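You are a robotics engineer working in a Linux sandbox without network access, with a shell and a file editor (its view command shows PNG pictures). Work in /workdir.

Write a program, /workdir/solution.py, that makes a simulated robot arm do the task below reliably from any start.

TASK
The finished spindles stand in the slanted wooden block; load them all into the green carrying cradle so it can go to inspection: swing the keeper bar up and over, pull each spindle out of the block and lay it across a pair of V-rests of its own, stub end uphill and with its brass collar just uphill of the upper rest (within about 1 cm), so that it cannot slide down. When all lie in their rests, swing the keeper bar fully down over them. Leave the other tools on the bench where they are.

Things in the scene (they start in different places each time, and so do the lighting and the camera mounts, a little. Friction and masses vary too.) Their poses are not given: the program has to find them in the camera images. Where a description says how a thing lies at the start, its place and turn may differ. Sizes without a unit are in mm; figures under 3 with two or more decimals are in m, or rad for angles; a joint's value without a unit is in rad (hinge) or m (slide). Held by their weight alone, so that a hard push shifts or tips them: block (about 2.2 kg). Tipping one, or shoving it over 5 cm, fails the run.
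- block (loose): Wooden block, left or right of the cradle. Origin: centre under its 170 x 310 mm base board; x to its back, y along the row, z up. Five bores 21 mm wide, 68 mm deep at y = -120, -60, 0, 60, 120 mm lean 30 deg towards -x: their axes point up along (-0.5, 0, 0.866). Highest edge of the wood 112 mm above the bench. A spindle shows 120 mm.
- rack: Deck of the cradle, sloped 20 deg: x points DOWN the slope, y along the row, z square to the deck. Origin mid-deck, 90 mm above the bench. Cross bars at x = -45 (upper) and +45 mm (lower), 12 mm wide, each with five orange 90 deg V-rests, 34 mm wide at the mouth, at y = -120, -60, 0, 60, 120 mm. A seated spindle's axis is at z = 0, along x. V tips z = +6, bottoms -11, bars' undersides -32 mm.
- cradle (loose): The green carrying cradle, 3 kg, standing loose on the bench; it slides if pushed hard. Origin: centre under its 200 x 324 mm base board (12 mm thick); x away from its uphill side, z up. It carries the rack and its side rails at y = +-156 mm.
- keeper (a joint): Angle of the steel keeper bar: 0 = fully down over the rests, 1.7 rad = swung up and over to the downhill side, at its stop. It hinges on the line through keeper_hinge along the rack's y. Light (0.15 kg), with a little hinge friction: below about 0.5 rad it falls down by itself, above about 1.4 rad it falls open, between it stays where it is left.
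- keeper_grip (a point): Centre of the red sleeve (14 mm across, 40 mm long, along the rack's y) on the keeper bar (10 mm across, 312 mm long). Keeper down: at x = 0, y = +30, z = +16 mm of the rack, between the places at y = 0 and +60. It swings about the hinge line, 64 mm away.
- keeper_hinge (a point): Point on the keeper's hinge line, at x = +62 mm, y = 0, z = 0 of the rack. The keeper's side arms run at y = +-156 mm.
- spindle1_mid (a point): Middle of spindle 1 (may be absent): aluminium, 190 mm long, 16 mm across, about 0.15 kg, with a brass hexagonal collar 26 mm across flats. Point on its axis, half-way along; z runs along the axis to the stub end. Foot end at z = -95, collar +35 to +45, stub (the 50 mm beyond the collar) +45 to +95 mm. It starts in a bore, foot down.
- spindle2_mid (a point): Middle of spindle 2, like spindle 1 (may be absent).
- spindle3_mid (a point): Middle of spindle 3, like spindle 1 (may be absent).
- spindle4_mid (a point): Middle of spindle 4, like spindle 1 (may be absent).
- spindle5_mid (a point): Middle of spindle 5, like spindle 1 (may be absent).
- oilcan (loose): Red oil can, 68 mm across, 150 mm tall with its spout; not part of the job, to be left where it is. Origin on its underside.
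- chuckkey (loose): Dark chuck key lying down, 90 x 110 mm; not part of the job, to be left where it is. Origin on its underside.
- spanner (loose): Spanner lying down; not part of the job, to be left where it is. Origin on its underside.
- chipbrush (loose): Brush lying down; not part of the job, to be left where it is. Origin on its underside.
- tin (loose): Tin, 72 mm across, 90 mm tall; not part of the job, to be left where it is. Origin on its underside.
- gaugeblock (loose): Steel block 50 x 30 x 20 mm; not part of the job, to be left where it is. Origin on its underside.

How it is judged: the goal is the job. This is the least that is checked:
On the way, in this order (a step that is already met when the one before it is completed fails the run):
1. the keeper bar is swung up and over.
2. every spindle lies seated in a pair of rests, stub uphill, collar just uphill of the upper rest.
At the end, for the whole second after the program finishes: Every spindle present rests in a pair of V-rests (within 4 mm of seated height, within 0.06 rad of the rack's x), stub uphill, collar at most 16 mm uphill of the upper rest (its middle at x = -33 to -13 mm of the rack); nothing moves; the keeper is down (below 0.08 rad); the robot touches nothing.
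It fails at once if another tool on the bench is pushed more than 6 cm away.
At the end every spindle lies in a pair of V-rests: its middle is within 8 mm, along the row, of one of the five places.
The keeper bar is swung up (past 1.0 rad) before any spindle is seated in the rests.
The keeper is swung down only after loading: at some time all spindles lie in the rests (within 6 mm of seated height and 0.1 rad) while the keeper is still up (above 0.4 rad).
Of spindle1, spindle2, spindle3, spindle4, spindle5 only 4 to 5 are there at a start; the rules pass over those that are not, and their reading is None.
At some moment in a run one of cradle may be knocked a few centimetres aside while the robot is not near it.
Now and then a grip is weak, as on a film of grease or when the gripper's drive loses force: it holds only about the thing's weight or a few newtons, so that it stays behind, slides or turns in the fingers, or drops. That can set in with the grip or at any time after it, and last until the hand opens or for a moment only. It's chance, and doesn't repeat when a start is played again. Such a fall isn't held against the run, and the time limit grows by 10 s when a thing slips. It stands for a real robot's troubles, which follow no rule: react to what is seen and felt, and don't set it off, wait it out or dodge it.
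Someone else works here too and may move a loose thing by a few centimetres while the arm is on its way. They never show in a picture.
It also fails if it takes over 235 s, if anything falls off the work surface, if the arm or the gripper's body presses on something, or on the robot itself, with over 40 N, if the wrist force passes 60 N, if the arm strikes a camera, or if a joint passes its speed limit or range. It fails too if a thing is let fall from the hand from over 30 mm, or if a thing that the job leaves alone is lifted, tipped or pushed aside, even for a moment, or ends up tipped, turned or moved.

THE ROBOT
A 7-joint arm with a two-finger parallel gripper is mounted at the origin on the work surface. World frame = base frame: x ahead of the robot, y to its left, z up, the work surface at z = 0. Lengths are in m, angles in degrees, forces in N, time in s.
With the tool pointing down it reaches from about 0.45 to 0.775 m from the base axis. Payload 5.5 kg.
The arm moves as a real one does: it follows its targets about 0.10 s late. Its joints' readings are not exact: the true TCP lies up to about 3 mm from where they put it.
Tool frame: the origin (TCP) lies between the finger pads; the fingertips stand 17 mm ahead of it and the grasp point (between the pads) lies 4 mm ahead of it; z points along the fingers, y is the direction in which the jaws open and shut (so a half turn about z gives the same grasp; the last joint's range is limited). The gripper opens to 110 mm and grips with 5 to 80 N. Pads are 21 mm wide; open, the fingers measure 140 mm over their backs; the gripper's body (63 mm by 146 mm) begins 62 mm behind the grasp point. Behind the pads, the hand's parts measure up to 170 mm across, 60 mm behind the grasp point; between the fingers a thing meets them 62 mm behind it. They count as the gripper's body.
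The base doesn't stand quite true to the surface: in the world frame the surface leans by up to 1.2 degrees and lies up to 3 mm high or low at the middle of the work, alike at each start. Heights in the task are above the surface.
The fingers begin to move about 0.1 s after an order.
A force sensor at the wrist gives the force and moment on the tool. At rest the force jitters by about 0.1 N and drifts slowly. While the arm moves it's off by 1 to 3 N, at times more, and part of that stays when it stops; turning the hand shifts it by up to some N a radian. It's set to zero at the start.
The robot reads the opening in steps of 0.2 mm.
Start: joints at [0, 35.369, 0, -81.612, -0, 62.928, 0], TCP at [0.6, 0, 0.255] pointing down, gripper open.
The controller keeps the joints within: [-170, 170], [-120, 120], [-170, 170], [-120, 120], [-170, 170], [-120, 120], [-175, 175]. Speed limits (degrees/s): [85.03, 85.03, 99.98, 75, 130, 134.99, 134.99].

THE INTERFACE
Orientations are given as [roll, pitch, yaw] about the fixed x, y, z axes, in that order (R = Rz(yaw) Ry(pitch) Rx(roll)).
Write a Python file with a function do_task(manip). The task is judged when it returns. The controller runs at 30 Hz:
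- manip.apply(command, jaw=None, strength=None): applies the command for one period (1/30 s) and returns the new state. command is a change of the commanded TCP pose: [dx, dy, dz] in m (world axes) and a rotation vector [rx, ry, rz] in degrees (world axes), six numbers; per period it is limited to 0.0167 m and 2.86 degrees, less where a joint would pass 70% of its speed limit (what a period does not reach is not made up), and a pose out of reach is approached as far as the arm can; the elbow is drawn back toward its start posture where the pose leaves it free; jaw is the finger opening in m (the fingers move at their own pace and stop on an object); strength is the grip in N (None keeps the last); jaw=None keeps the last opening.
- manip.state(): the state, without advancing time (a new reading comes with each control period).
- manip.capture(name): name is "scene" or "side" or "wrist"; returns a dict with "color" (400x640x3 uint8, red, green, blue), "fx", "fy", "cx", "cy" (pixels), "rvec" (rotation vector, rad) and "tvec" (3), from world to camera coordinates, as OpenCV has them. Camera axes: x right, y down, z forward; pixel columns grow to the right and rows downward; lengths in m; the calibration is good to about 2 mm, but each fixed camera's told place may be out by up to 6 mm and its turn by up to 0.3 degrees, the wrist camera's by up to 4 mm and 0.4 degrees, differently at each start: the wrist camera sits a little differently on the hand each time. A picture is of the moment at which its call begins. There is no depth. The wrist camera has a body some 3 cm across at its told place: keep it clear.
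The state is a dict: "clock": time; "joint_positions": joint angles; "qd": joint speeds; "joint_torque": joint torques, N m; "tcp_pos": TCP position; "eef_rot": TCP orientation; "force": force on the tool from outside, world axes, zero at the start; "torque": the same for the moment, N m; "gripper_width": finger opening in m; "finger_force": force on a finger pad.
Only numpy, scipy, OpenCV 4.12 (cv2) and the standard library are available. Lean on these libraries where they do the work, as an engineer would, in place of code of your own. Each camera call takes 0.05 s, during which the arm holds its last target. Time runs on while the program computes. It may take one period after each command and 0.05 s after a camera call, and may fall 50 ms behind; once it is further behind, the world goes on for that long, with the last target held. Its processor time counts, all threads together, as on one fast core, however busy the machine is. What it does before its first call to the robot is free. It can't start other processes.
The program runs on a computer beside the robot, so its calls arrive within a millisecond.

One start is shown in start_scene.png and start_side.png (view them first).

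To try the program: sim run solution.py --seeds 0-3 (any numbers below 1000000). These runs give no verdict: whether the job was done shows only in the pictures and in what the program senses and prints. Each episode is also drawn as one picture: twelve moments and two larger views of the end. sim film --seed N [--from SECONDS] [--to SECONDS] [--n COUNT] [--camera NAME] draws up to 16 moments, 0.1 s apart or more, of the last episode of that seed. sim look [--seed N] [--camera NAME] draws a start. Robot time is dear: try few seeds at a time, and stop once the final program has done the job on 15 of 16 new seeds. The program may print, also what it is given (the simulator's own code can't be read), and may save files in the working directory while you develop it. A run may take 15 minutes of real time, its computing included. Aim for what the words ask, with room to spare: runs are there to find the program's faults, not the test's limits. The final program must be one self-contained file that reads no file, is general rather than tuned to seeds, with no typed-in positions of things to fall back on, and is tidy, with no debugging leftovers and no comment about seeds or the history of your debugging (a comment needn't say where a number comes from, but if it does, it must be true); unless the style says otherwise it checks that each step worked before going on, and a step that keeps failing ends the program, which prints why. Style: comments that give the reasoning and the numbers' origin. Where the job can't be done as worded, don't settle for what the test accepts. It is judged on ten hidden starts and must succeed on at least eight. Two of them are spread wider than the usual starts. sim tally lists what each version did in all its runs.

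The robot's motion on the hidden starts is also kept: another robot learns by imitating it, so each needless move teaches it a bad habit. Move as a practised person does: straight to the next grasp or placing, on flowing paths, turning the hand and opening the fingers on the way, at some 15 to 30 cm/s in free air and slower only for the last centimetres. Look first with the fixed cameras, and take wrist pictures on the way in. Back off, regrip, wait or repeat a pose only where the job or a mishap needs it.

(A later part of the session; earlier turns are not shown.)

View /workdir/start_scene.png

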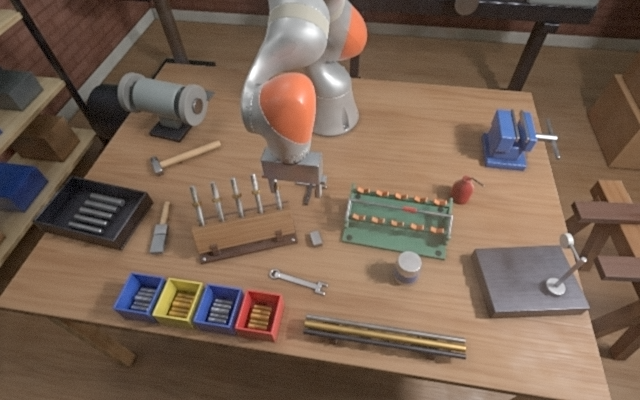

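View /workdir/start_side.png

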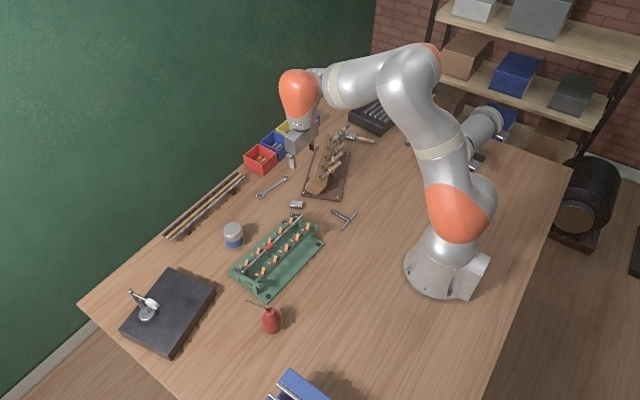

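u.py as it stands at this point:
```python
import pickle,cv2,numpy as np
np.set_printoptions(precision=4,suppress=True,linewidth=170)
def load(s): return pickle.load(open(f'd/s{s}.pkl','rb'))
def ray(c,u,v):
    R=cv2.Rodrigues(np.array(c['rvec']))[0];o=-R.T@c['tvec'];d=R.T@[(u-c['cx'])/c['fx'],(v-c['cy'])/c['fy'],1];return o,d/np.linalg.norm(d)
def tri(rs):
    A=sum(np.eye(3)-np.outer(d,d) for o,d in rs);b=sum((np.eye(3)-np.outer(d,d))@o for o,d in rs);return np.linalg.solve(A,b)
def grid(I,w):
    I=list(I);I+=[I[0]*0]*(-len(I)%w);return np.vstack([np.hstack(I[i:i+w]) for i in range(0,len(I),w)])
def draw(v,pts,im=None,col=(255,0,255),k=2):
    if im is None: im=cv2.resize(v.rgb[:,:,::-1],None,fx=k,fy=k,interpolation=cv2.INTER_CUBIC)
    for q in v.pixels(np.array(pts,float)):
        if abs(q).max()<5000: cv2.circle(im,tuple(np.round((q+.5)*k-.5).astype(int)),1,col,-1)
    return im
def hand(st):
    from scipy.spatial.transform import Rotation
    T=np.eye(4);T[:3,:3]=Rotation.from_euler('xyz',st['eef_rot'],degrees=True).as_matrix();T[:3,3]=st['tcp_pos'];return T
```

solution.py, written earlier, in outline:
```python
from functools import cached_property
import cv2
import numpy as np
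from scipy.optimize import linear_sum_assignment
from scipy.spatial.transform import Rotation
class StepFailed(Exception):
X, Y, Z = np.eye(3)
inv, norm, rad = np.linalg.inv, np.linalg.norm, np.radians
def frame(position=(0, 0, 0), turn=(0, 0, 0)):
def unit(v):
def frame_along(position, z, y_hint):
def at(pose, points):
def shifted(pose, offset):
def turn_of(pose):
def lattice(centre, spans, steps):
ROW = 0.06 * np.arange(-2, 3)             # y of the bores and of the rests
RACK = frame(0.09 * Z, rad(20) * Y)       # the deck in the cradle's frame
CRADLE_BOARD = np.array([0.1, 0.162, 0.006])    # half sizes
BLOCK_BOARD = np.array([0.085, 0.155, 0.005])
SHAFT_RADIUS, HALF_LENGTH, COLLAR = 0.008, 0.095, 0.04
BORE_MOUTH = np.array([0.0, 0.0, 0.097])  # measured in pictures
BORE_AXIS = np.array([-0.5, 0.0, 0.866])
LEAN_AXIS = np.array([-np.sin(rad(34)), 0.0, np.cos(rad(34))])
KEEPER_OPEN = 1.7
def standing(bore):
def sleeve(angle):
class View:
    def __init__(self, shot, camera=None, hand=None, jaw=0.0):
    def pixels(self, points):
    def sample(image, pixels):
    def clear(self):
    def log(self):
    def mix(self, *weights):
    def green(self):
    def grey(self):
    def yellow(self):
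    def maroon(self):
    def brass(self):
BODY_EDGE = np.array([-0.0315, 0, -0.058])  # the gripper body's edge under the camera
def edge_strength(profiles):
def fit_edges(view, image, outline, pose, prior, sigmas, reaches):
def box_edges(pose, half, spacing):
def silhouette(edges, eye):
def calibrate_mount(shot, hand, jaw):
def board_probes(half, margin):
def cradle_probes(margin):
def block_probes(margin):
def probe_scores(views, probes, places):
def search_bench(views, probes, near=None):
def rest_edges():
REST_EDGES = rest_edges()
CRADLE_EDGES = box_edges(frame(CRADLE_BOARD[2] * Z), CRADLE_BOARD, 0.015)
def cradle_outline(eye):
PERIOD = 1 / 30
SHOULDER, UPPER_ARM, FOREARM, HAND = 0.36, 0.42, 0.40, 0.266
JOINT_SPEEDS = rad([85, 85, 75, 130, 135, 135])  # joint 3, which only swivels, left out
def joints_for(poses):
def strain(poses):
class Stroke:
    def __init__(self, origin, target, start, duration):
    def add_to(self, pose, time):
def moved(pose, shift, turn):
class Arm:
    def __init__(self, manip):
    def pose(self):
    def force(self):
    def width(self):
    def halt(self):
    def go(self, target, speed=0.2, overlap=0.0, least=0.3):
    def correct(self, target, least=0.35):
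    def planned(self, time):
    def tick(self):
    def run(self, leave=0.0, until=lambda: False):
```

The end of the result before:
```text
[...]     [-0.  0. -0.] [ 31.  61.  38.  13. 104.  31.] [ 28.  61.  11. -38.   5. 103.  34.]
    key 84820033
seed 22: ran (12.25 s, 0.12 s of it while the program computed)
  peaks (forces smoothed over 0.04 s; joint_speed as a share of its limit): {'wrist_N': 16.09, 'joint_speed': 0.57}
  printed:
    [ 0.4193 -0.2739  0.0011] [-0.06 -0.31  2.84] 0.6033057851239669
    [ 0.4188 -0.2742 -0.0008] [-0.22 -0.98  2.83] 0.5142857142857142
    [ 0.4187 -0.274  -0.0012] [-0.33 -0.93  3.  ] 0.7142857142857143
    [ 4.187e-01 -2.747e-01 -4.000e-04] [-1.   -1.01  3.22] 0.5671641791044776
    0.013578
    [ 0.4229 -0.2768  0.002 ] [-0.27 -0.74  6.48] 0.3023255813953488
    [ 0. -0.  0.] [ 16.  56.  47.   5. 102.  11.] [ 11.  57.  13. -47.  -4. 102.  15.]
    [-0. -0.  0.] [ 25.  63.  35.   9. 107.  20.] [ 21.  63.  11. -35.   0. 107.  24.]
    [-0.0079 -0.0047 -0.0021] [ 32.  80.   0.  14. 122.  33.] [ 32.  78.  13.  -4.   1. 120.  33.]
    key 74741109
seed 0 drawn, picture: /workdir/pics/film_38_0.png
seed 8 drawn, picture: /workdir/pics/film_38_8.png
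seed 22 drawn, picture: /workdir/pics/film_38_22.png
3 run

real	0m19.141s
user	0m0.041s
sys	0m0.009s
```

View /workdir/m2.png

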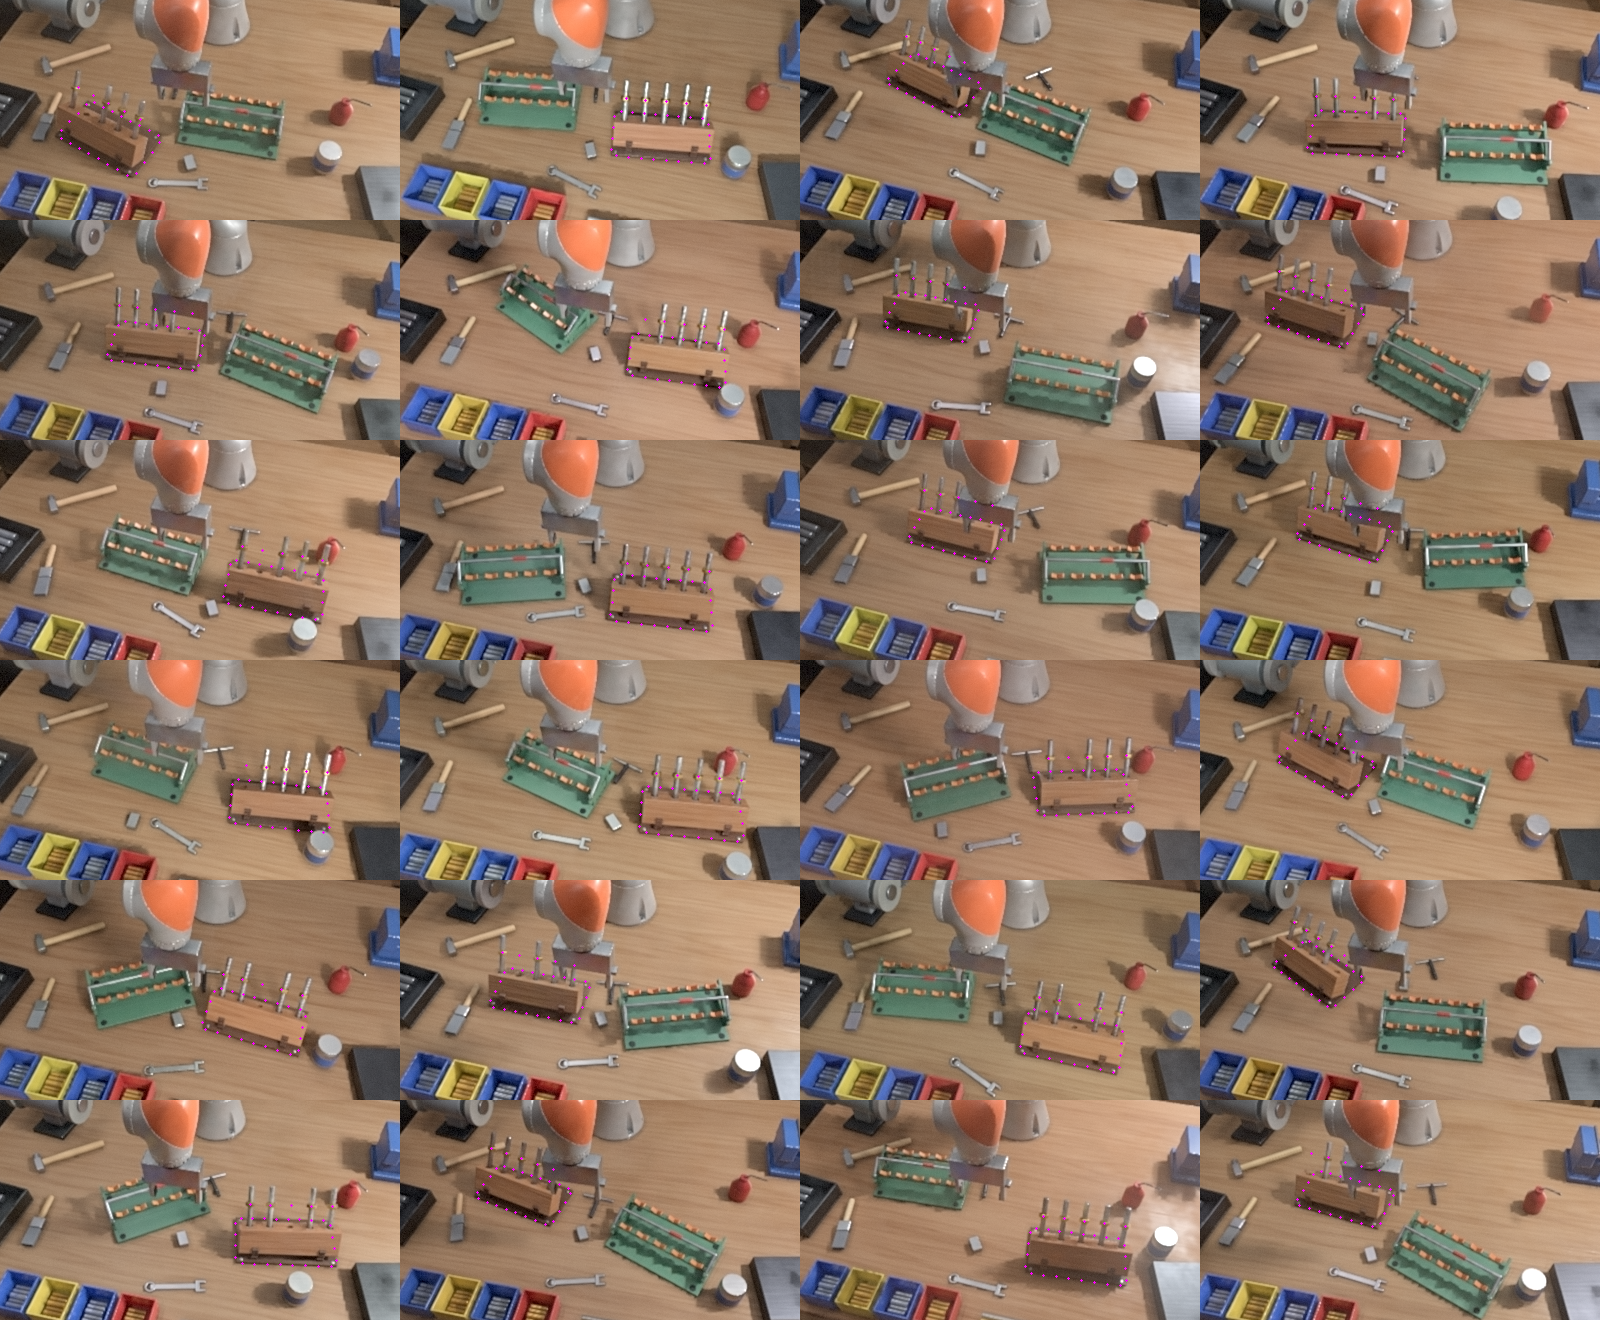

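```bash
cd /workdir; cat >> u.py <<'E'
def run(s): return pickle.load(open(f'd/r{s}.pkl','rb'))
def trace(s,a,b,k=1):
    for c,j,f,st in run(s)[0][::k]:
        if a<=st['clock']<=b: print('%.2f'%st['clock'],st['tcp_pos'],np.round(st['force'],1),np.round(st['torque'],2),'w %.1f ff %.1f'%(st['gripper_width']*1e3,st['finger_force']),j)
E
python3 - <<'E'
from u import *
I=[]
for s in(0,8,22):
    W=[c['color'][:,:,::-1] for n,st,c in run(s)[1] if n=='wrist']
    I+=[W[i] for i in(2,5,6,7,9,11)]
    print([round(st['clock'],2) for n,st,c in run(s)[1]])
cv2.imwrite('m.png',cv2.resize(grid(I,3),None,fx=.85,fy=.85,interpolation=cv2.INTER_AREA))
trace(0,0,5.6,2)
E
```

View /workdir/m.png

```text
[0.0, 0.05, 0.1, 1.68, 1.96, 2.27, 3.16, 4.94, 7.96, 8.78, 8.82, 8.88, 9.03, 9.88, 9.93, 9.97, 10.12, 10.97, 11.03, 11.07]
[0.0, 0.05, 0.1, 1.77, 2.05, 2.37, 3.22, 5.0, 7.42, 8.23, 8.28, 8.33, 8.52, 9.33, 9.38, 9.43, 9.58, 10.43, 10.48, 10.53]
[0.0, 0.05, 0.1, 1.6, 1.92, 2.2, 3.08, 4.87, 7.38, 8.2, 8.25, 8.3, 8.48, 9.3, 9.35, 9.4, 9.55, 10.8, 10.85, 10.9]
0.28 [0.6    0.     0.2545] [0.1 0.  0.1] [0.   0.01 0.  ] w 110.6 ff 0.0 0.04
0.34 [0.5999 0.0002 0.2545] [ 0.  -0.3  0.2] [-0.03 -0.01 -0.01] w 110.6 ff 0.0 0.04
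0.41 [0.5994 0.0009 0.2541] [-0.  -0.7  0.4] [-0.05 -0.02  0.01] w 96.4 ff 0.0 0.04
0.47 [0.5983 0.0026 0.2534] [ 0.5 -0.7 -0.5] [-0.04 -0.    0.02] w 71.6 ff 0.0 0.04
0.54 [0.5967 0.0053 0.2524] [ 0.  -0.6 -0.4] [-0.04 -0.02 -0.01] w 49.1 ff 0.0 0.04
0.61 [0.5945 0.0089 0.251 ] [ 0.1 -0.5  0.4] [-0.04 -0.03  0.01] w 42.3 ff 0.0 0.04
0.68 [0.5916 0.0135 0.2492] [-0.5 -0.2  0.2] [-0.03 -0.    0.01] w 40.5 ff 0.0 0.04
0.74 [0.5882 0.019  0.2471] [-0.5 -0.8 -0. ] [-0.03 -0.02  0.02] w 40.1 ff 0.0 0.04
0.81 [0.5844 0.0252 0.2446] [-0.2 -0.8  0.1] [-0.05 -0.03  0.  ] w 40.1 ff 0.0 0.04
0.88 [0.5801 0.0321 0.2419] [ 0.3 -0.4 -0.2] [-0.03 -0.02 -0.  ] w 40.1 ff 0.0 0.04
0.94 [0.5754 0.0397 0.239 ] [ 0.1 -1.2 -0.4] [-0.01 -0.03  0.  ] w 40.1 ff 0.0 0.04
1.01 [0.5705 0.0476 0.2359] [ 0.8  0.  -0.4] [-0.   -0.03 -0.01] w 40.1 ff 0.0 0.04
1.07 [0.5656 0.0556 0.2328] [0.2 0.4 0.1] [ 0.   -0.01  0.01] w 40.1 ff 0.0 0.04
1.14 [0.5607 0.0635 0.2296] [ 0.6  0.1 -0.1] [ 0.01 -0.02  0.02] w 40.1 ff 0.0 0.04
1.21 [0.5557 0.0715 0.2265] [ 1.1  0.3 -0.3] [-0.02 -0.03  0.01] w 40.1 ff 0.0 0.04
1.27 [0.5508 0.0794 0.2234] [ 0.2 -0.5  0.1] [-0.01 -0.01  0.01] w 40.1 ff 0.0 0.04
1.34 [0.5459 0.0873 0.2203] [ 0.3 -0.2 -0.9] [-0.02 -0.01  0.02] w 40.1 ff 0.0 0.04
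1.41 [0.541  0.0952 0.2172] [ 0.6  0.3 -0.4] [-0.   -0.03  0.  ] w 40.1 ff 0.0 0.04
1.48 [0.5361 0.1031 0.2141] [ 0.5 -0.4  0. ] [-0.03 -0.02  0.  ] w 40.1 ff 0.0 0.04
1.54 [0.5312 0.111  0.2111] [ 0.5 -0.1 -0.2] [-0.03 -0.01  0.  ] w 40.1 ff 0.0 0.04
1.61 [0.5263 0.1188 0.208 ] [0.8 0.2 0.3] [-0.03 -0.03  0.01] w 40.1 ff 0.0 0.04
1.68 [0.5216 0.1265 0.205 ] [ 0.3 -0.9 -0.1] [-0. -0. -0.] w 40.1 ff 0.0 0.04
1.79 [0.5156 0.136  0.2013] [ 0.9 -1.5  0. ] [-0.1  -0.07  0.02] w 40.1 ff 0.0 0.04
1.86 [0.5127 0.1407 0.1994] [ 1.4 -1.8 -0.2] [-0.06 -0.05  0.01] w 40.1 ff 0.0 0.04
1.93 [0.5093 0.1462 0.1973] [ 1.4 -0.4 -0.4] [-0.02 -0.01  0.01] w 40.1 ff 0.0 0.04
2.04 [0.5047 0.1536 0.1944] [ 0.5  0.1 -0.6] [ 0.01 -0.   -0.  ] w 40.1 ff 0.0 0.04
2.11 [0.5033 0.1558 0.1935] [ 0.8 -1.2 -0.1] [-0.05 -0.06  0.01] w 40.1 ff 0.0 0.04
2.17 [0.5017 0.1584 0.1925] [ 0.1 -0.7 -0.3] [-0.02 -0.02 -0.01] w 40.1 ff 0.0 0.04
2.24 [0.5003 0.1605 0.1916] [ 0.3 -0.8 -0.1] [ 0.01 -0.02 -0.01] w 40.1 ff 0.0 0.04
2.36 [0.4994 0.1619 0.1911] [ 0.5 -0.7 -0.3] [-0.02 -0.01  0.02] w 40.1 ff 0.0 0.04
2.42 [0.4994 0.1621 0.1907] [ 0.5 -1.   0.6] [-0.04 -0.03 -0.  ] w 40.1 ff 0.0 0.04
2.49 [0.4996 0.1621 0.1887] [ 0.4 -1.3  0.7] [-0.03 -0.02  0.02] w 40.1 ff 0.0 0.04
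2.56 [0.5    0.162  0.1844] [ 0.7 -1.   1.5] [-0.03 -0.01  0.02] w 40.1 ff 0.0 0.04
2.62 [0.5005 0.1618 0.178 ] [ 0.7 -1.3  0.8] [-0.04 -0.04  0.  ] w 40.1 ff 0.0 0.04
2.69 [0.5011 0.1616 0.1698] [ 0.3 -1.1  0.6] [-0.03 -0.01  0.  ] w 40.1 ff 0.0 0.04
2.76 [0.5018 0.1613 0.1603] [ 1.3 -0.3 -0.2] [-0.03 -0.02  0.02] w 40.1 ff 0.0 0.04
2.83 [0.5025 0.161  0.1502] [ 0.5 -0.8  0.3] [-0.03 -0.01  0.03] w 40.1 ff 0.0 0.04
2.89 [0.5032 0.1607 0.14  ] [ 0.7 -1.6 -0. ] [-0.04 -0.02  0.  ] w 40.1 ff 0.0 0.04
2.96 [0.5039 0.1604 0.1306] [ 0.6 -1.  -0.3] [-0.03 -0.01  0.01] w 40.1 ff 0.0 0.04
3.02 [0.5044 0.1602 0.1224] [ 0.8 -1.6 -0.4] [-0.04 -0.03 -0.  ] w 40.1 ff 0.0 0.04
3.09 [0.5049 0.16   0.1162] [ 0.9 -0.3 -1. ] [-0.03  0.01  0.01] w 40.1 ff 0.0 0.04
3.16 [0.5051 0.1599 0.1121] [ 0.6 -1.3 -1.8] [-0.06 -0.02  0.01] w 40.1 ff 0.0 0.04
3.27 [0.5053 0.1598 0.1099] [ 0.7 -1.  -0.1] [-0.04  0.01  0.01] w 40.1 ff 0.0 0.0
3.34 [0.5054 0.1598 0.1098] [ 0.6 -1.1  0.1] [-0.03 -0.01  0.03] w 35.3 ff 0.0 0.0
3.41 [0.5054 0.1598 0.1098] [0.1 0.  6.6] [0.19 1.79 0.01] w 14.5 ff 8.2 0.0
3.48 [0.5052 0.1598 0.1097] [-2.1 -1.1  1.2] [-0.03  0.57  0.  ] w 13.6 ff 10.0 0.0
3.54 [0.5052 0.1598 0.1097] [-2.2 -1.1  0.9] [-0.02  0.55 -0.02] w 13.6 ff 10.0 0.0
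3.61 [0.5053 0.1598 0.1099] [-3.6 -0.9 -1.6] [-0.04  0.77 -0.01] w 13.6 ff 10.0 0.0
3.67 [0.5062 0.1598 0.1111] [-8.  -0.6  0.7] [ 0.02  1.59 -0.02] w 13.6 ff 10.0 0.0
3.74 [0.5081 0.1599 0.1134] [-7.6 -1.2  0.8] [-0.05  1.55 -0.02] w 13.6 ff 10.0 0.0
3.81 [0.511  0.1599 0.1167] [-7.5 -1.6  1.3] [-0.09  1.59 -0.02] w 13.6 ff 10.0 0.0
3.88 [0.5149 0.16   0.1205] [-7.3 -1.3  3. ] [-0.13  1.6  -0.04] w 13.6 ff 10.0 0.0
3.94 [0.5194 0.1601 0.1243] [-7.6 -1.2  3.9] [-0.14  1.63 -0.05] w 13.6 ff 10.0 0.0
4.01 [0.5237 0.1601 0.1274] [-8.7 -1.2  6.2] [-0.16  1.83 -0.06] w 13.6 ff 10.0 0.0
4.08 [0.5286 0.1602 0.1303] [-8.8 -1.9  8.3] [-0.18  1.91 -0.05] w 13.8 ff 10.0 0.0
4.14 [0.5339 0.1603 0.1329] [-8.7 -2.3  9.7] [-0.21  1.9  -0.09] w 13.8 ff 10.0 0.0
4.21 [0.5391 0.1604 0.1348] [-6.6 -2.1  8. ] [-0.26  1.54 -0.1 ] w 13.8 ff 10.0 0.0
4.28 [0.5446 0.1604 0.1363] [-7.2 -3.4 13.8] [-0.52  1.54 -0.12] w 13.8 ff 10.0 0.0
4.34 [0.5505 0.1605 0.1375] [-5.3 -4.5 13.1] [-0.68  1.13 -0.11] w 13.8 ff 10.0 0.0
4.41 [0.556  0.1605 0.1381] [-4.3 -4.6 13.7] [-0.83  0.86 -0.13] w 13.8 ff 10.0 0.0
4.47 [0.5619 0.1605 0.1381] [-1.9 -5.6 13.9] [-1.01  0.51 -0.14] w 13.8 ff 10.0 0.0
4.54 [0.5678 0.1605 0.1376] [-0.  -6.2 12.5] [-1.09  0.2  -0.15] w 13.8 ff 10.0 0.0
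4.61 [0.5732 0.1605 0.1367] [ 0.2 -7.2 12.8] [-1.24  0.01 -0.16] w 13.8 ff 10.0 0.0
4.67 [0.5788 0.1605 0.1352] [ 2.  -8.5 12.8] [-1.41 -0.28 -0.15] w 13.8 ff 10.1 0.0
4.74 [0.5843 0.1605 0.1332] [ 3.8 -9.2 12.1] [-1.52 -0.55 -0.17] w 13.8 ff 10.1 0.0
4.81 [0.5889 0.1605 0.1312] [ 4.3 -7.9 10.6] [-1.23 -0.66 -0.15] w 13.8 ff 10.1 0.0
4.88 [0.5926 0.1606 0.1293] [ 4.4 -7.2  8.3] [-1.14 -0.6  -0.16] w 13.8 ff 10.0 0.0
4.94 [0.5949 0.1607 0.128 ] [ 4.5 -6.5  7. ] [-1.1  -0.56 -0.14] w 13.8 ff 10.0 0.0
5.06 [0.5959 0.1607 0.1273] [ 3.3 -6.7  6.1] [-1.1  -0.42 -0.14] w 13.8 ff 10.0 0.044
5.12 [0.5959 0.1609 0.1272] [-0.  -0.9 -0.4] [-0.01  0.01  0.02] w 18.4 ff 0.0 0.044
5.19 [0.5956 0.1611 0.1272] [ 0.5 -1.3 -1.3] [-0.03  0.    0.01] w 35.9 ff 0.0 0.044
5.26 [0.5955 0.1611 0.13  ] [ 0.8 -1.5 -3. ] [-0.06 -0.    0.01] w 42.0 ff 0.0 0.044
5.33 [0.5954 0.1611 0.1381] [ 0.4 -0.9 -4.1] [-0.02 -0.01 -0.  ] w 43.6 ff 0.0 0.044
5.39 [0.5954 0.1611 0.1519] [ 0.5 -0.6 -3.1] [-0.04 -0.01  0.01] w 43.8 ff 0.0 0.044
5.46 [0.5956 0.1611 0.1698] [ 0.1 -1.3 -1.1] [-0.04  0.   -0.01] w 44.0 ff 0.0 0.044
5.53 [0.5958 0.1612 0.1898] [ 0.6 -1.3  0.8] [-0.04  0.01  0.  ] w 44.0 ff 0.0 0.044
5.59 [0.5959 0.1613 0.2095] [-0.2 -0.5  1.7] [-0.04  0.   -0.  ] w 44.0 ff 0.0 0.044
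```

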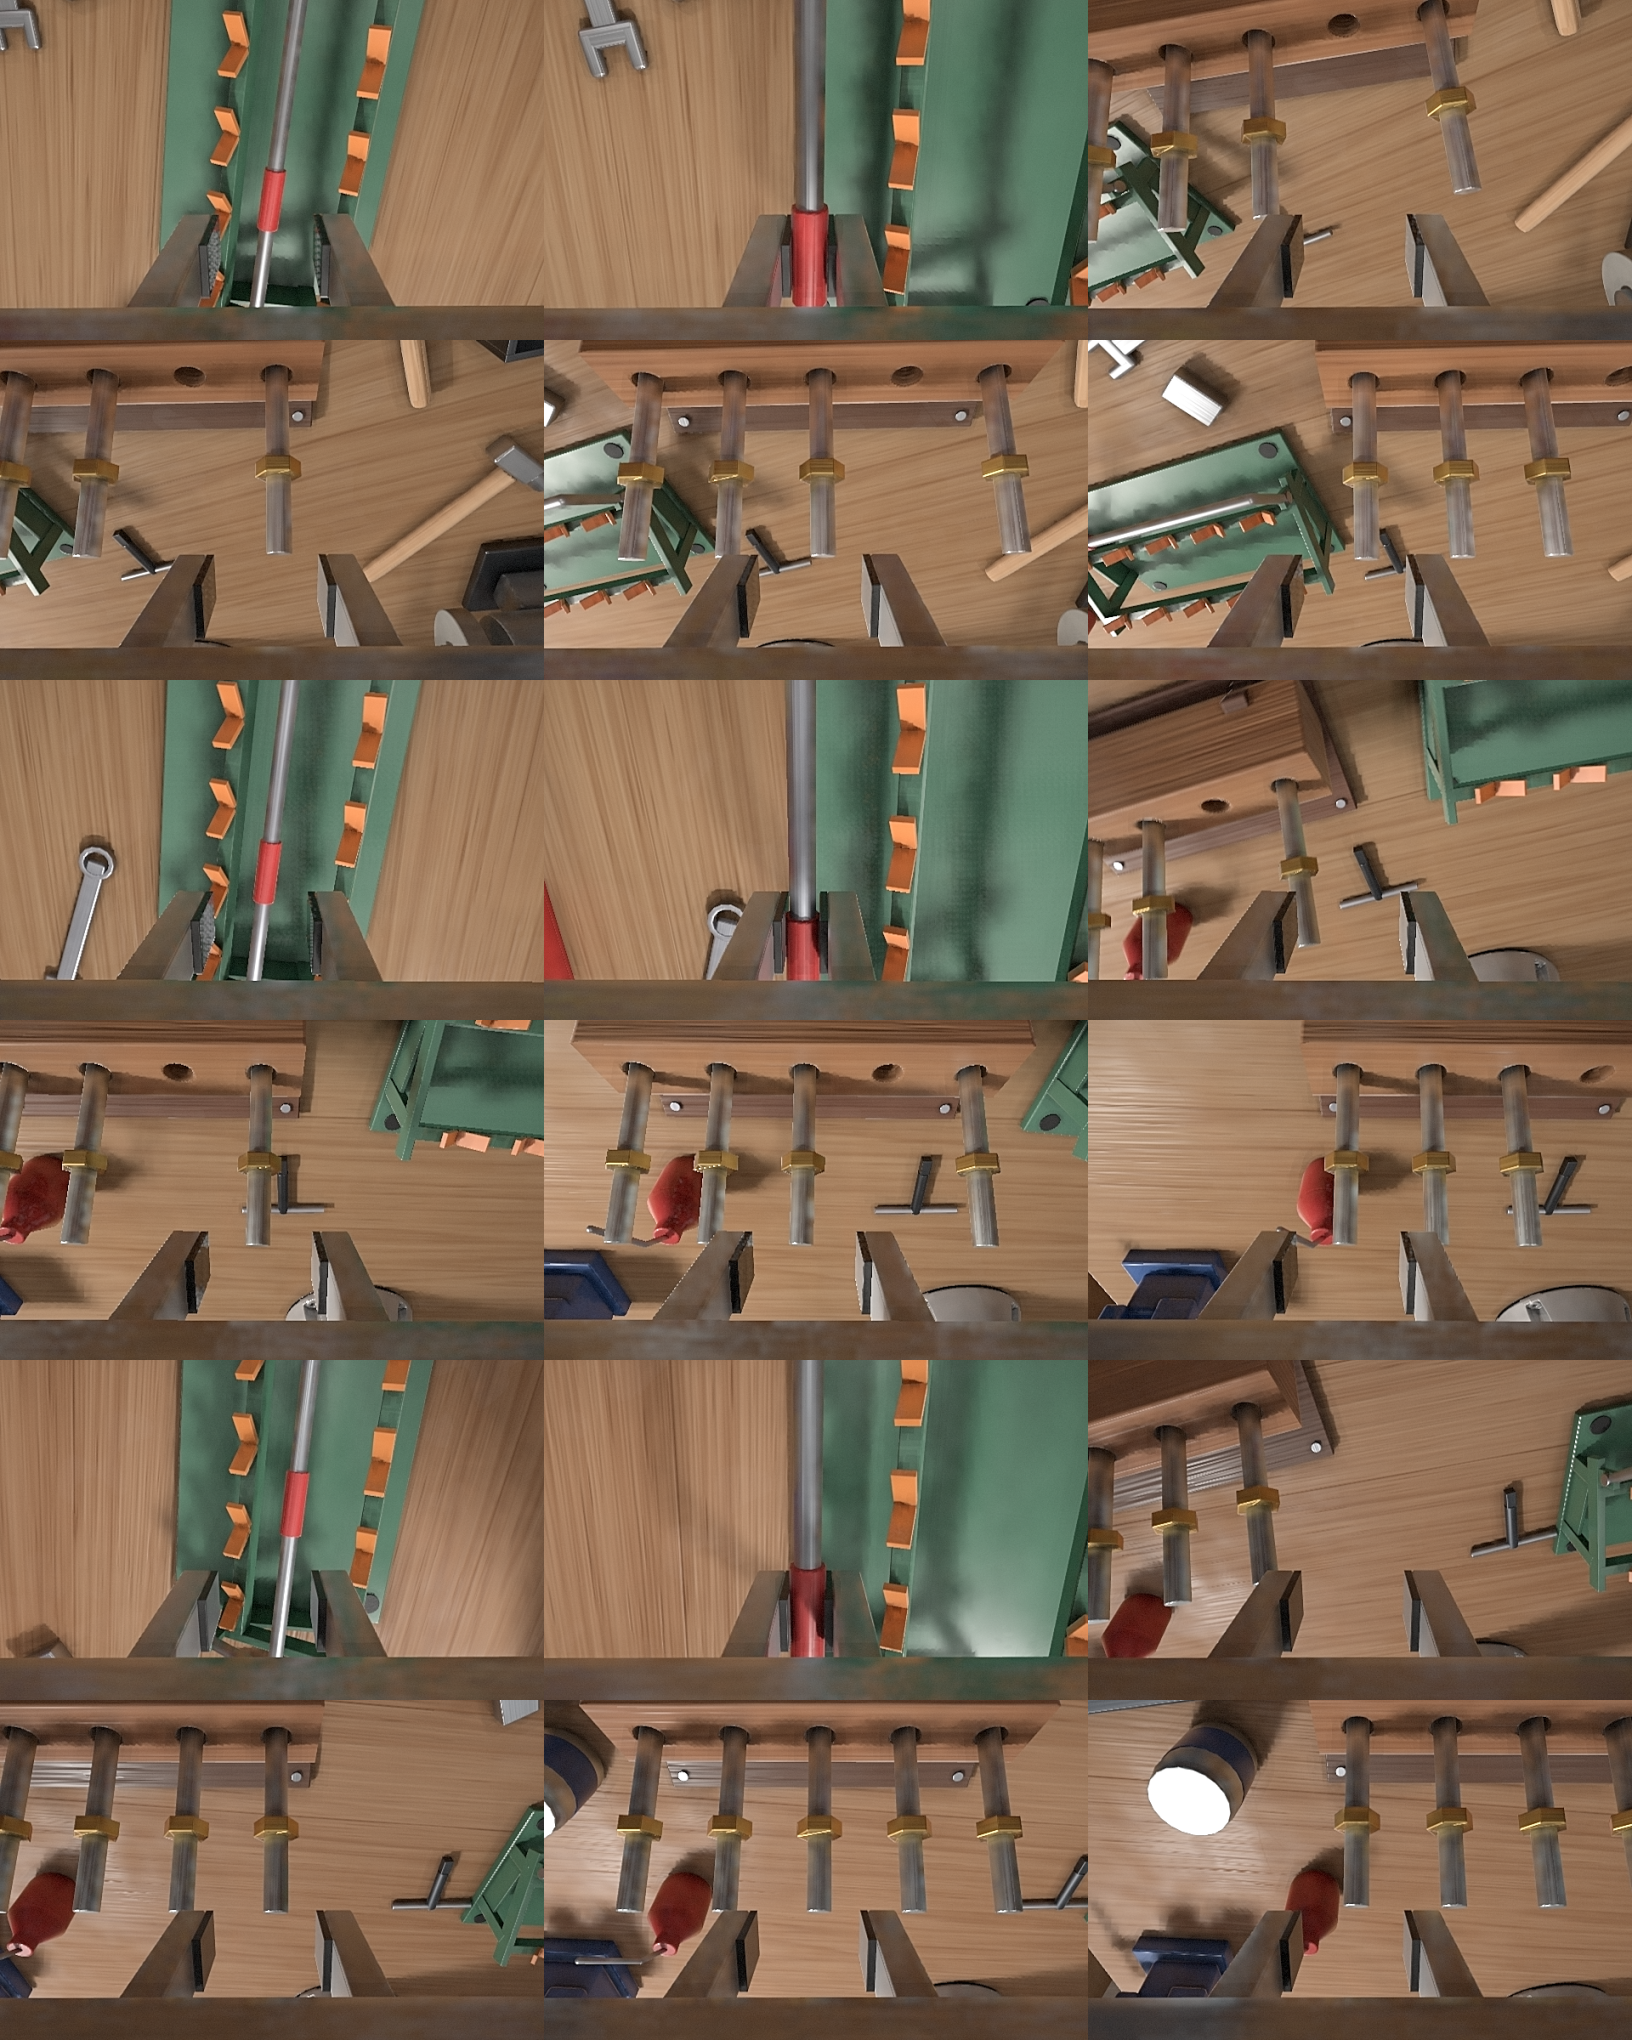

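```bash
cd /workdir; cat > src/d_spindle.py <<'E'
# ---------------------------------------------------------------- spindles in pictures

STATIONS = np.float32([-0.085, -0.065, -0.045, -0.02, -0.005, 0.01, 0.025, 0.056, 0.071, 0.086])


def spindle_scores(view, mids, axes, lowest=-HALF_LENGTH):
    """How well spindles at mids, with stubs along axes, match a picture: 0 to about 1.

    A match has a brass collar, a shaft that is greyer than what lies beside it and an edge
    along each side. The shaft is only looked at from station lowest on.
    """
    mids, axes = np.float32(mids), np.float32(axes)
    sight = mids - np.float32(view.eye)
    sides = unit(np.cross(axes, sight))
    pixel = float(norm(sight, axis=1).mean()) / view.focal

    def read(image, along, across):
        along, across = (np.float32(a).reshape(-1, 1) for a in np.meshgrid(along, across))
        pixels = view.pixels(mids[:, None] + along * axes[:, None] + across * sides[:, None])
        return view.sample(image, pixels)

    stations = STATIONS[STATIONS >= lowest]
    shape = (len(mids), -1, len(stations))
    seen = read(view.clear, stations, [0])
    grey = read(view.grey, stations, [-0.013, -0.003, 0.003, 0.013]).reshape(shape)
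    body = np.clip(np.minimum(grey[:, 1] - grey[:, 0], grey[:, 2] - grey[:, 3]), -0.3, 0.7) / 0.7
    inner, outer = SHAFT_RADIUS - pixel, SHAFT_RADIUS + pixel
    rim = read(view.log, stations, [inner, -inner, outer, -outer]).reshape(shape + (3,))
    edges = np.tanh(norm(rim[:, :2] - rim[:, 2:], axis=3) / 0.4).mean(1)

    # The collar is read where it sticks out beside the shaft, and just beyond its faces.
    brass = read(view.brass, COLLAR + np.array([-0.003, 0.003, -0.011, 0.011]),
                 [-0.011, -0.008, 0.008, 0.011]).reshape(len(mids), 4, 4).mean(1)
    collar = brass @ np.float32([0.5, 0.5, -0.3, -0.3]) * read(view.clear, [COLLAR], [0])[:, 0]
    return 0.4 * collar + ((0.2 * body + 0.4 * edges) * seen).mean(1)


def fit_spindle(views, guess, sigmas, pivot=COLLAR, lowest=-HALF_LENGTH):
    """Best matching spindle pose near a guess, and its score (cross-entropy search).

    sigmas say how far the guess may be out: the shift along its x, y and z of the point at
    station pivot, and the turn about its x and y.
    """
    def unpack(samples):
        errors = samples * sigmas
        axes = unit(np.c_[errors[:, 4], -errors[:, 3], np.ones(len(errors))]) @ guess[:3, :3].T
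        return at(guess, errors[:, :3] + pivot * Z) - pivot * axes, axes

    random = np.random.default_rng(0)
    samples = random.standard_normal((500, 5))
    for _ in range(8):
        mids, axes = unpack(samples)
        scores = np.mean([spindle_scores(view, mids, axes, lowest) for view in views], axis=0)
        best = np.argsort(0.01 * (samples ** 2).sum(1) - scores)[:20]
        centre = samples[best].mean(0)
        samples = np.vstack([samples[best[:5]], centre + random.standard_normal((120, len(best)))
                             @ (samples[best] - centre) * 1.2 / np.sqrt(len(best))])
    return frame_along(mids[best].mean(0), axes[best].mean(0), guess[:3, 1]), float(scores[best[0]])


E
cat src/*.py > solution.py; cat > t2.py <<'E'
from u import *
from solution import *
import time
I=[]
def sp(v,S):
    side=unit(np.cross(S[:3,2],S[:3,3]-v.eye))
    return [at(S,s*Z)+side*k*.008 for s in np.linspace(-.095,.095,20) for k in(-1,1)]+[at(S,s*Z)+side*k*.014 for s in(.035,.04,.045) for k in(-1,1)]
if __name__=='__main__':
  for s in(0,8,22):
    sh=run(s)[1];M=calibrate_mount(sh[0][2],hand(sh[0][1]),.1106)
    V=[View(sh[i][2]) for i in(1,2)];B,_=search_bench(V,block_probes)
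    for v in V: print([round(fit_spindle([v],B@standing(b),[.004,.004,.004,.02,.02],lowest=-.021)[1],2) for b in range(5)])
    W=[View(c,hand(st)@M,hand(st),st['gripper_width']) for n,st,c in sh if n=='wrist']
    print('told vs state',[np.round(1e3*(inv(hand(st))@View(c).camera)[:3,3],1) for n,st,c in sh if n=='wrist'][:4])
    for i in (6,9,11):
        im=None
        for b in range(5):
            t=time.process_time();G=B@standing(b);S,sc=fit_spindle([W[i]],G,[.006,.006,.006,.025,.02],lowest=-.021);t=time.process_time()-t
            E=inv(G)@S;print(s,i,b,(1e3*(at(E,.04*Z)-.04*Z)).round(1),np.degrees(turn_of(E)).round(1),round(sc,2),round(t,3))
            if sc>.3: im=draw(W[i],sp(W[i],S),im,k=1.3)
        if i!=11:I.append(im)
  cv2.imwrite('m.png',grid(I,2))
E
OMP_NUM_THREADS=1 python3 t2.py
```

View /workdir/m.png

```text
[0.47, 0.17, 0.41, 0.35, 0.42]
[0.34, 0.27, 0.37, 0.39, 0.3]
told vs state [array([ -66.4,   -5.2, -120.3]), array([ -66.4,   -5.2, -120.3]), array([ -66.4,   -5.2, -120.3]), array([ -66.4,   -5.2, -120.3])]
0 6 0 [ 3.3 -6.1 -5.4] [ 0.1  0.2 -0. ] 0.77 0.008
0 6 1 [ 6.2  1.1 -5.1] [-0.1 -0.2 -0. ] 0.08 0.006
0 6 2 [ 1.9 -4.2 -5.7] [ 0.8 -0.2  0. ] 0.71 0.006
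0 6 3 [-0.4 -2.4 -3.2] [ 1.3 -0.2  0. ] 0.74 0.006
0 6 4 [ -9.5 -15.   -5.8] [ 1.1 -0.9  0. ] 0.41 0.006
0 9 0 [ 4.9 -6.2 -6.3] [-0.4 -0.2 -0. ] 0.79 0.007
0 9 1 [-1.2  2.   0.5] [-0. -0. -0.] 0.06 0.006
0 9 2 [ 4.3 -4.9 -1.9] [ 0.4 -0.   0. ] 0.76 0.006
0 9 3 [-0.4 -3.8 -2.4] [ 0.8 -0.2  0. ] 0.77 0.006
0 9 4 [-1.7 -2.2 -3.2] [ 0.8 -0.1  0. ] 0.78 0.006
0 11 0 [-0. -0. -0.] [ 0.  0. -0.] 0.0 0.009
0 11 1 [-2.  -1.   2.4] [ 0.4 -0.   0. ] 0.08 0.006
0 11 2 [ 5.5 -4.5 -2.7] [-0.2 -0.3 -0. ] 0.77 0.006
0 11 3 [ 0.7 -5.8 -2.8] [ 0.3  0.  -0. ] 0.77 0.006
0 11 4 [ 3.7 -4.6 -3.2] [ 0.8 -0.2  0. ] 0.75 0.006
[0.48, 0.04, 0.4, 0.44, 0.46]
[0.37, 0.17, 0.35, 0.32, 0.23]
told vs state [array([ -66.4,   -5.2, -120.3]), array([ -66.4,   -5.2, -120.4]), array([ -66.4,   -5.2, -120.3]), array([ -66.4,   -5.2, -120.3])]
8 6 0 [-5.1  5.1  5.5] [-0.1 -0.  -0. ] 0.71 0.008
8 6 1 [0.9 2.4 2.3] [ 0.2 -0.1  0. ] 0.05 0.006
8 6 2 [-1.2  0.7  3.6] [ 0.  -0.4  0. ] 0.61 0.006
8 6 3 [ -8.8 -10.2   3.6] [-0.9 -0.3 -0. ] 0.27 0.006
8 6 4 [-0. -0. -0.] [ 0.  0. -0.] 0.0 0.006
8 9 0 [-5.5  5.8  5.2] [-1.1 -0.1 -0. ] 0.8 0.008
8 9 1 [ 3.4 -8.5  0. ] [ 0.5  0.1 -0. ] 0.19 0.006
8 9 2 [-2.1  5.6  5.4] [-0.3  0.1  0. ] 0.7 0.006
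8 9 3 [-5.8  5.5  2.9] [ 0.2  0.1 -0. ] 0.73 0.006
8 9 4 [-1.7  2.6  2.4] [ 0.3 -0.2  0. ] 0.8 0.006
8 11 0 [-0. -0. -0.] [ 0.  0. -0.] 0.0 0.008
8 11 1 [-2.   2.9 -4. ] [-0.3 -0.3 -0. ] 0.12 0.006
8 11 2 [-8.9  4.8  1.3] [-1.1  0.1  0. ] 0.74 0.006
8 11 3 [-8.8  5.4 -0.4] [-0.7  0.4  0. ] 0.71 0.006
8 11 4 [-2.9  5.7  2. ] [-0.1 -0.  -0. ] 0.72 0.006
[0.43, 0.43, 0.38, 0.39, 0.37]
[0.26, 0.31, 0.35, 0.31, 0.32]
told vs state [array([ -66.4,   -5.2, -120.4]), array([ -66.4,   -5.2, -120.4]), array([ -66.4,   -5.2, -120.3]), array([ -66.4,   -5.2, -120.4])]
22 6 0 [-0.9 -2.3 -6.8] [ 0.5 -0.   0. ] 0.76 0.008
22 6 1 [ 0.4 -2.1 -4.4] [ 1.  -0.3  0. ] 0.78 0.006
22 6 2 [-1.5  0.6 -6.7] [ 0.9 -0.4  0. ] 0.41 0.006
22 6 3 [-0. -0. -0.] [ 0.  0. -0.] 0.0 0.006
22 6 4 [-0. -0. -0.] [ 0.  0. -0.] 0.0 0.006
22 9 0 [ 1.1 -6.1 -3.8] [-0.8 -0.  -0. ] 0.86 0.007
22 9 1 [-0.2 -5.2 -5. ] [-0.4  0.   0. ] 0.79 0.006
22 9 2 [ 2.  -4.  -4.2] [-0.  -0.2 -0. ] 0.79 0.006
22 9 3 [-0.2 -2.5 -4. ] [ 0.3  0.2 -0. ] 0.81 0.006
22 9 4 [ 2.4 -2.8 -3.6] [ 0.4 -0.3  0. ] 0.83 0.006
22 11 0 [-0. -0. -0.] [ 0.  0. -0.] 0.0 0.008
22 11 1 [-4.4  9.5 -2.4] [-0.5 -0.2 -0. ] 0.25 0.006
22 11 2 [ 1.5 -5.2 -3.9] [-0.9 -0.4 -0. ] 0.75 0.006
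22 11 3 [ 1.3 -4.1 -3.7] [-0.3 -0.  -0. ] 0.74 0.006
22 11 4 [ 4.5 -3.3 -3.9] [-0.2 -0.1 -0. ] 0.76 0.006
```

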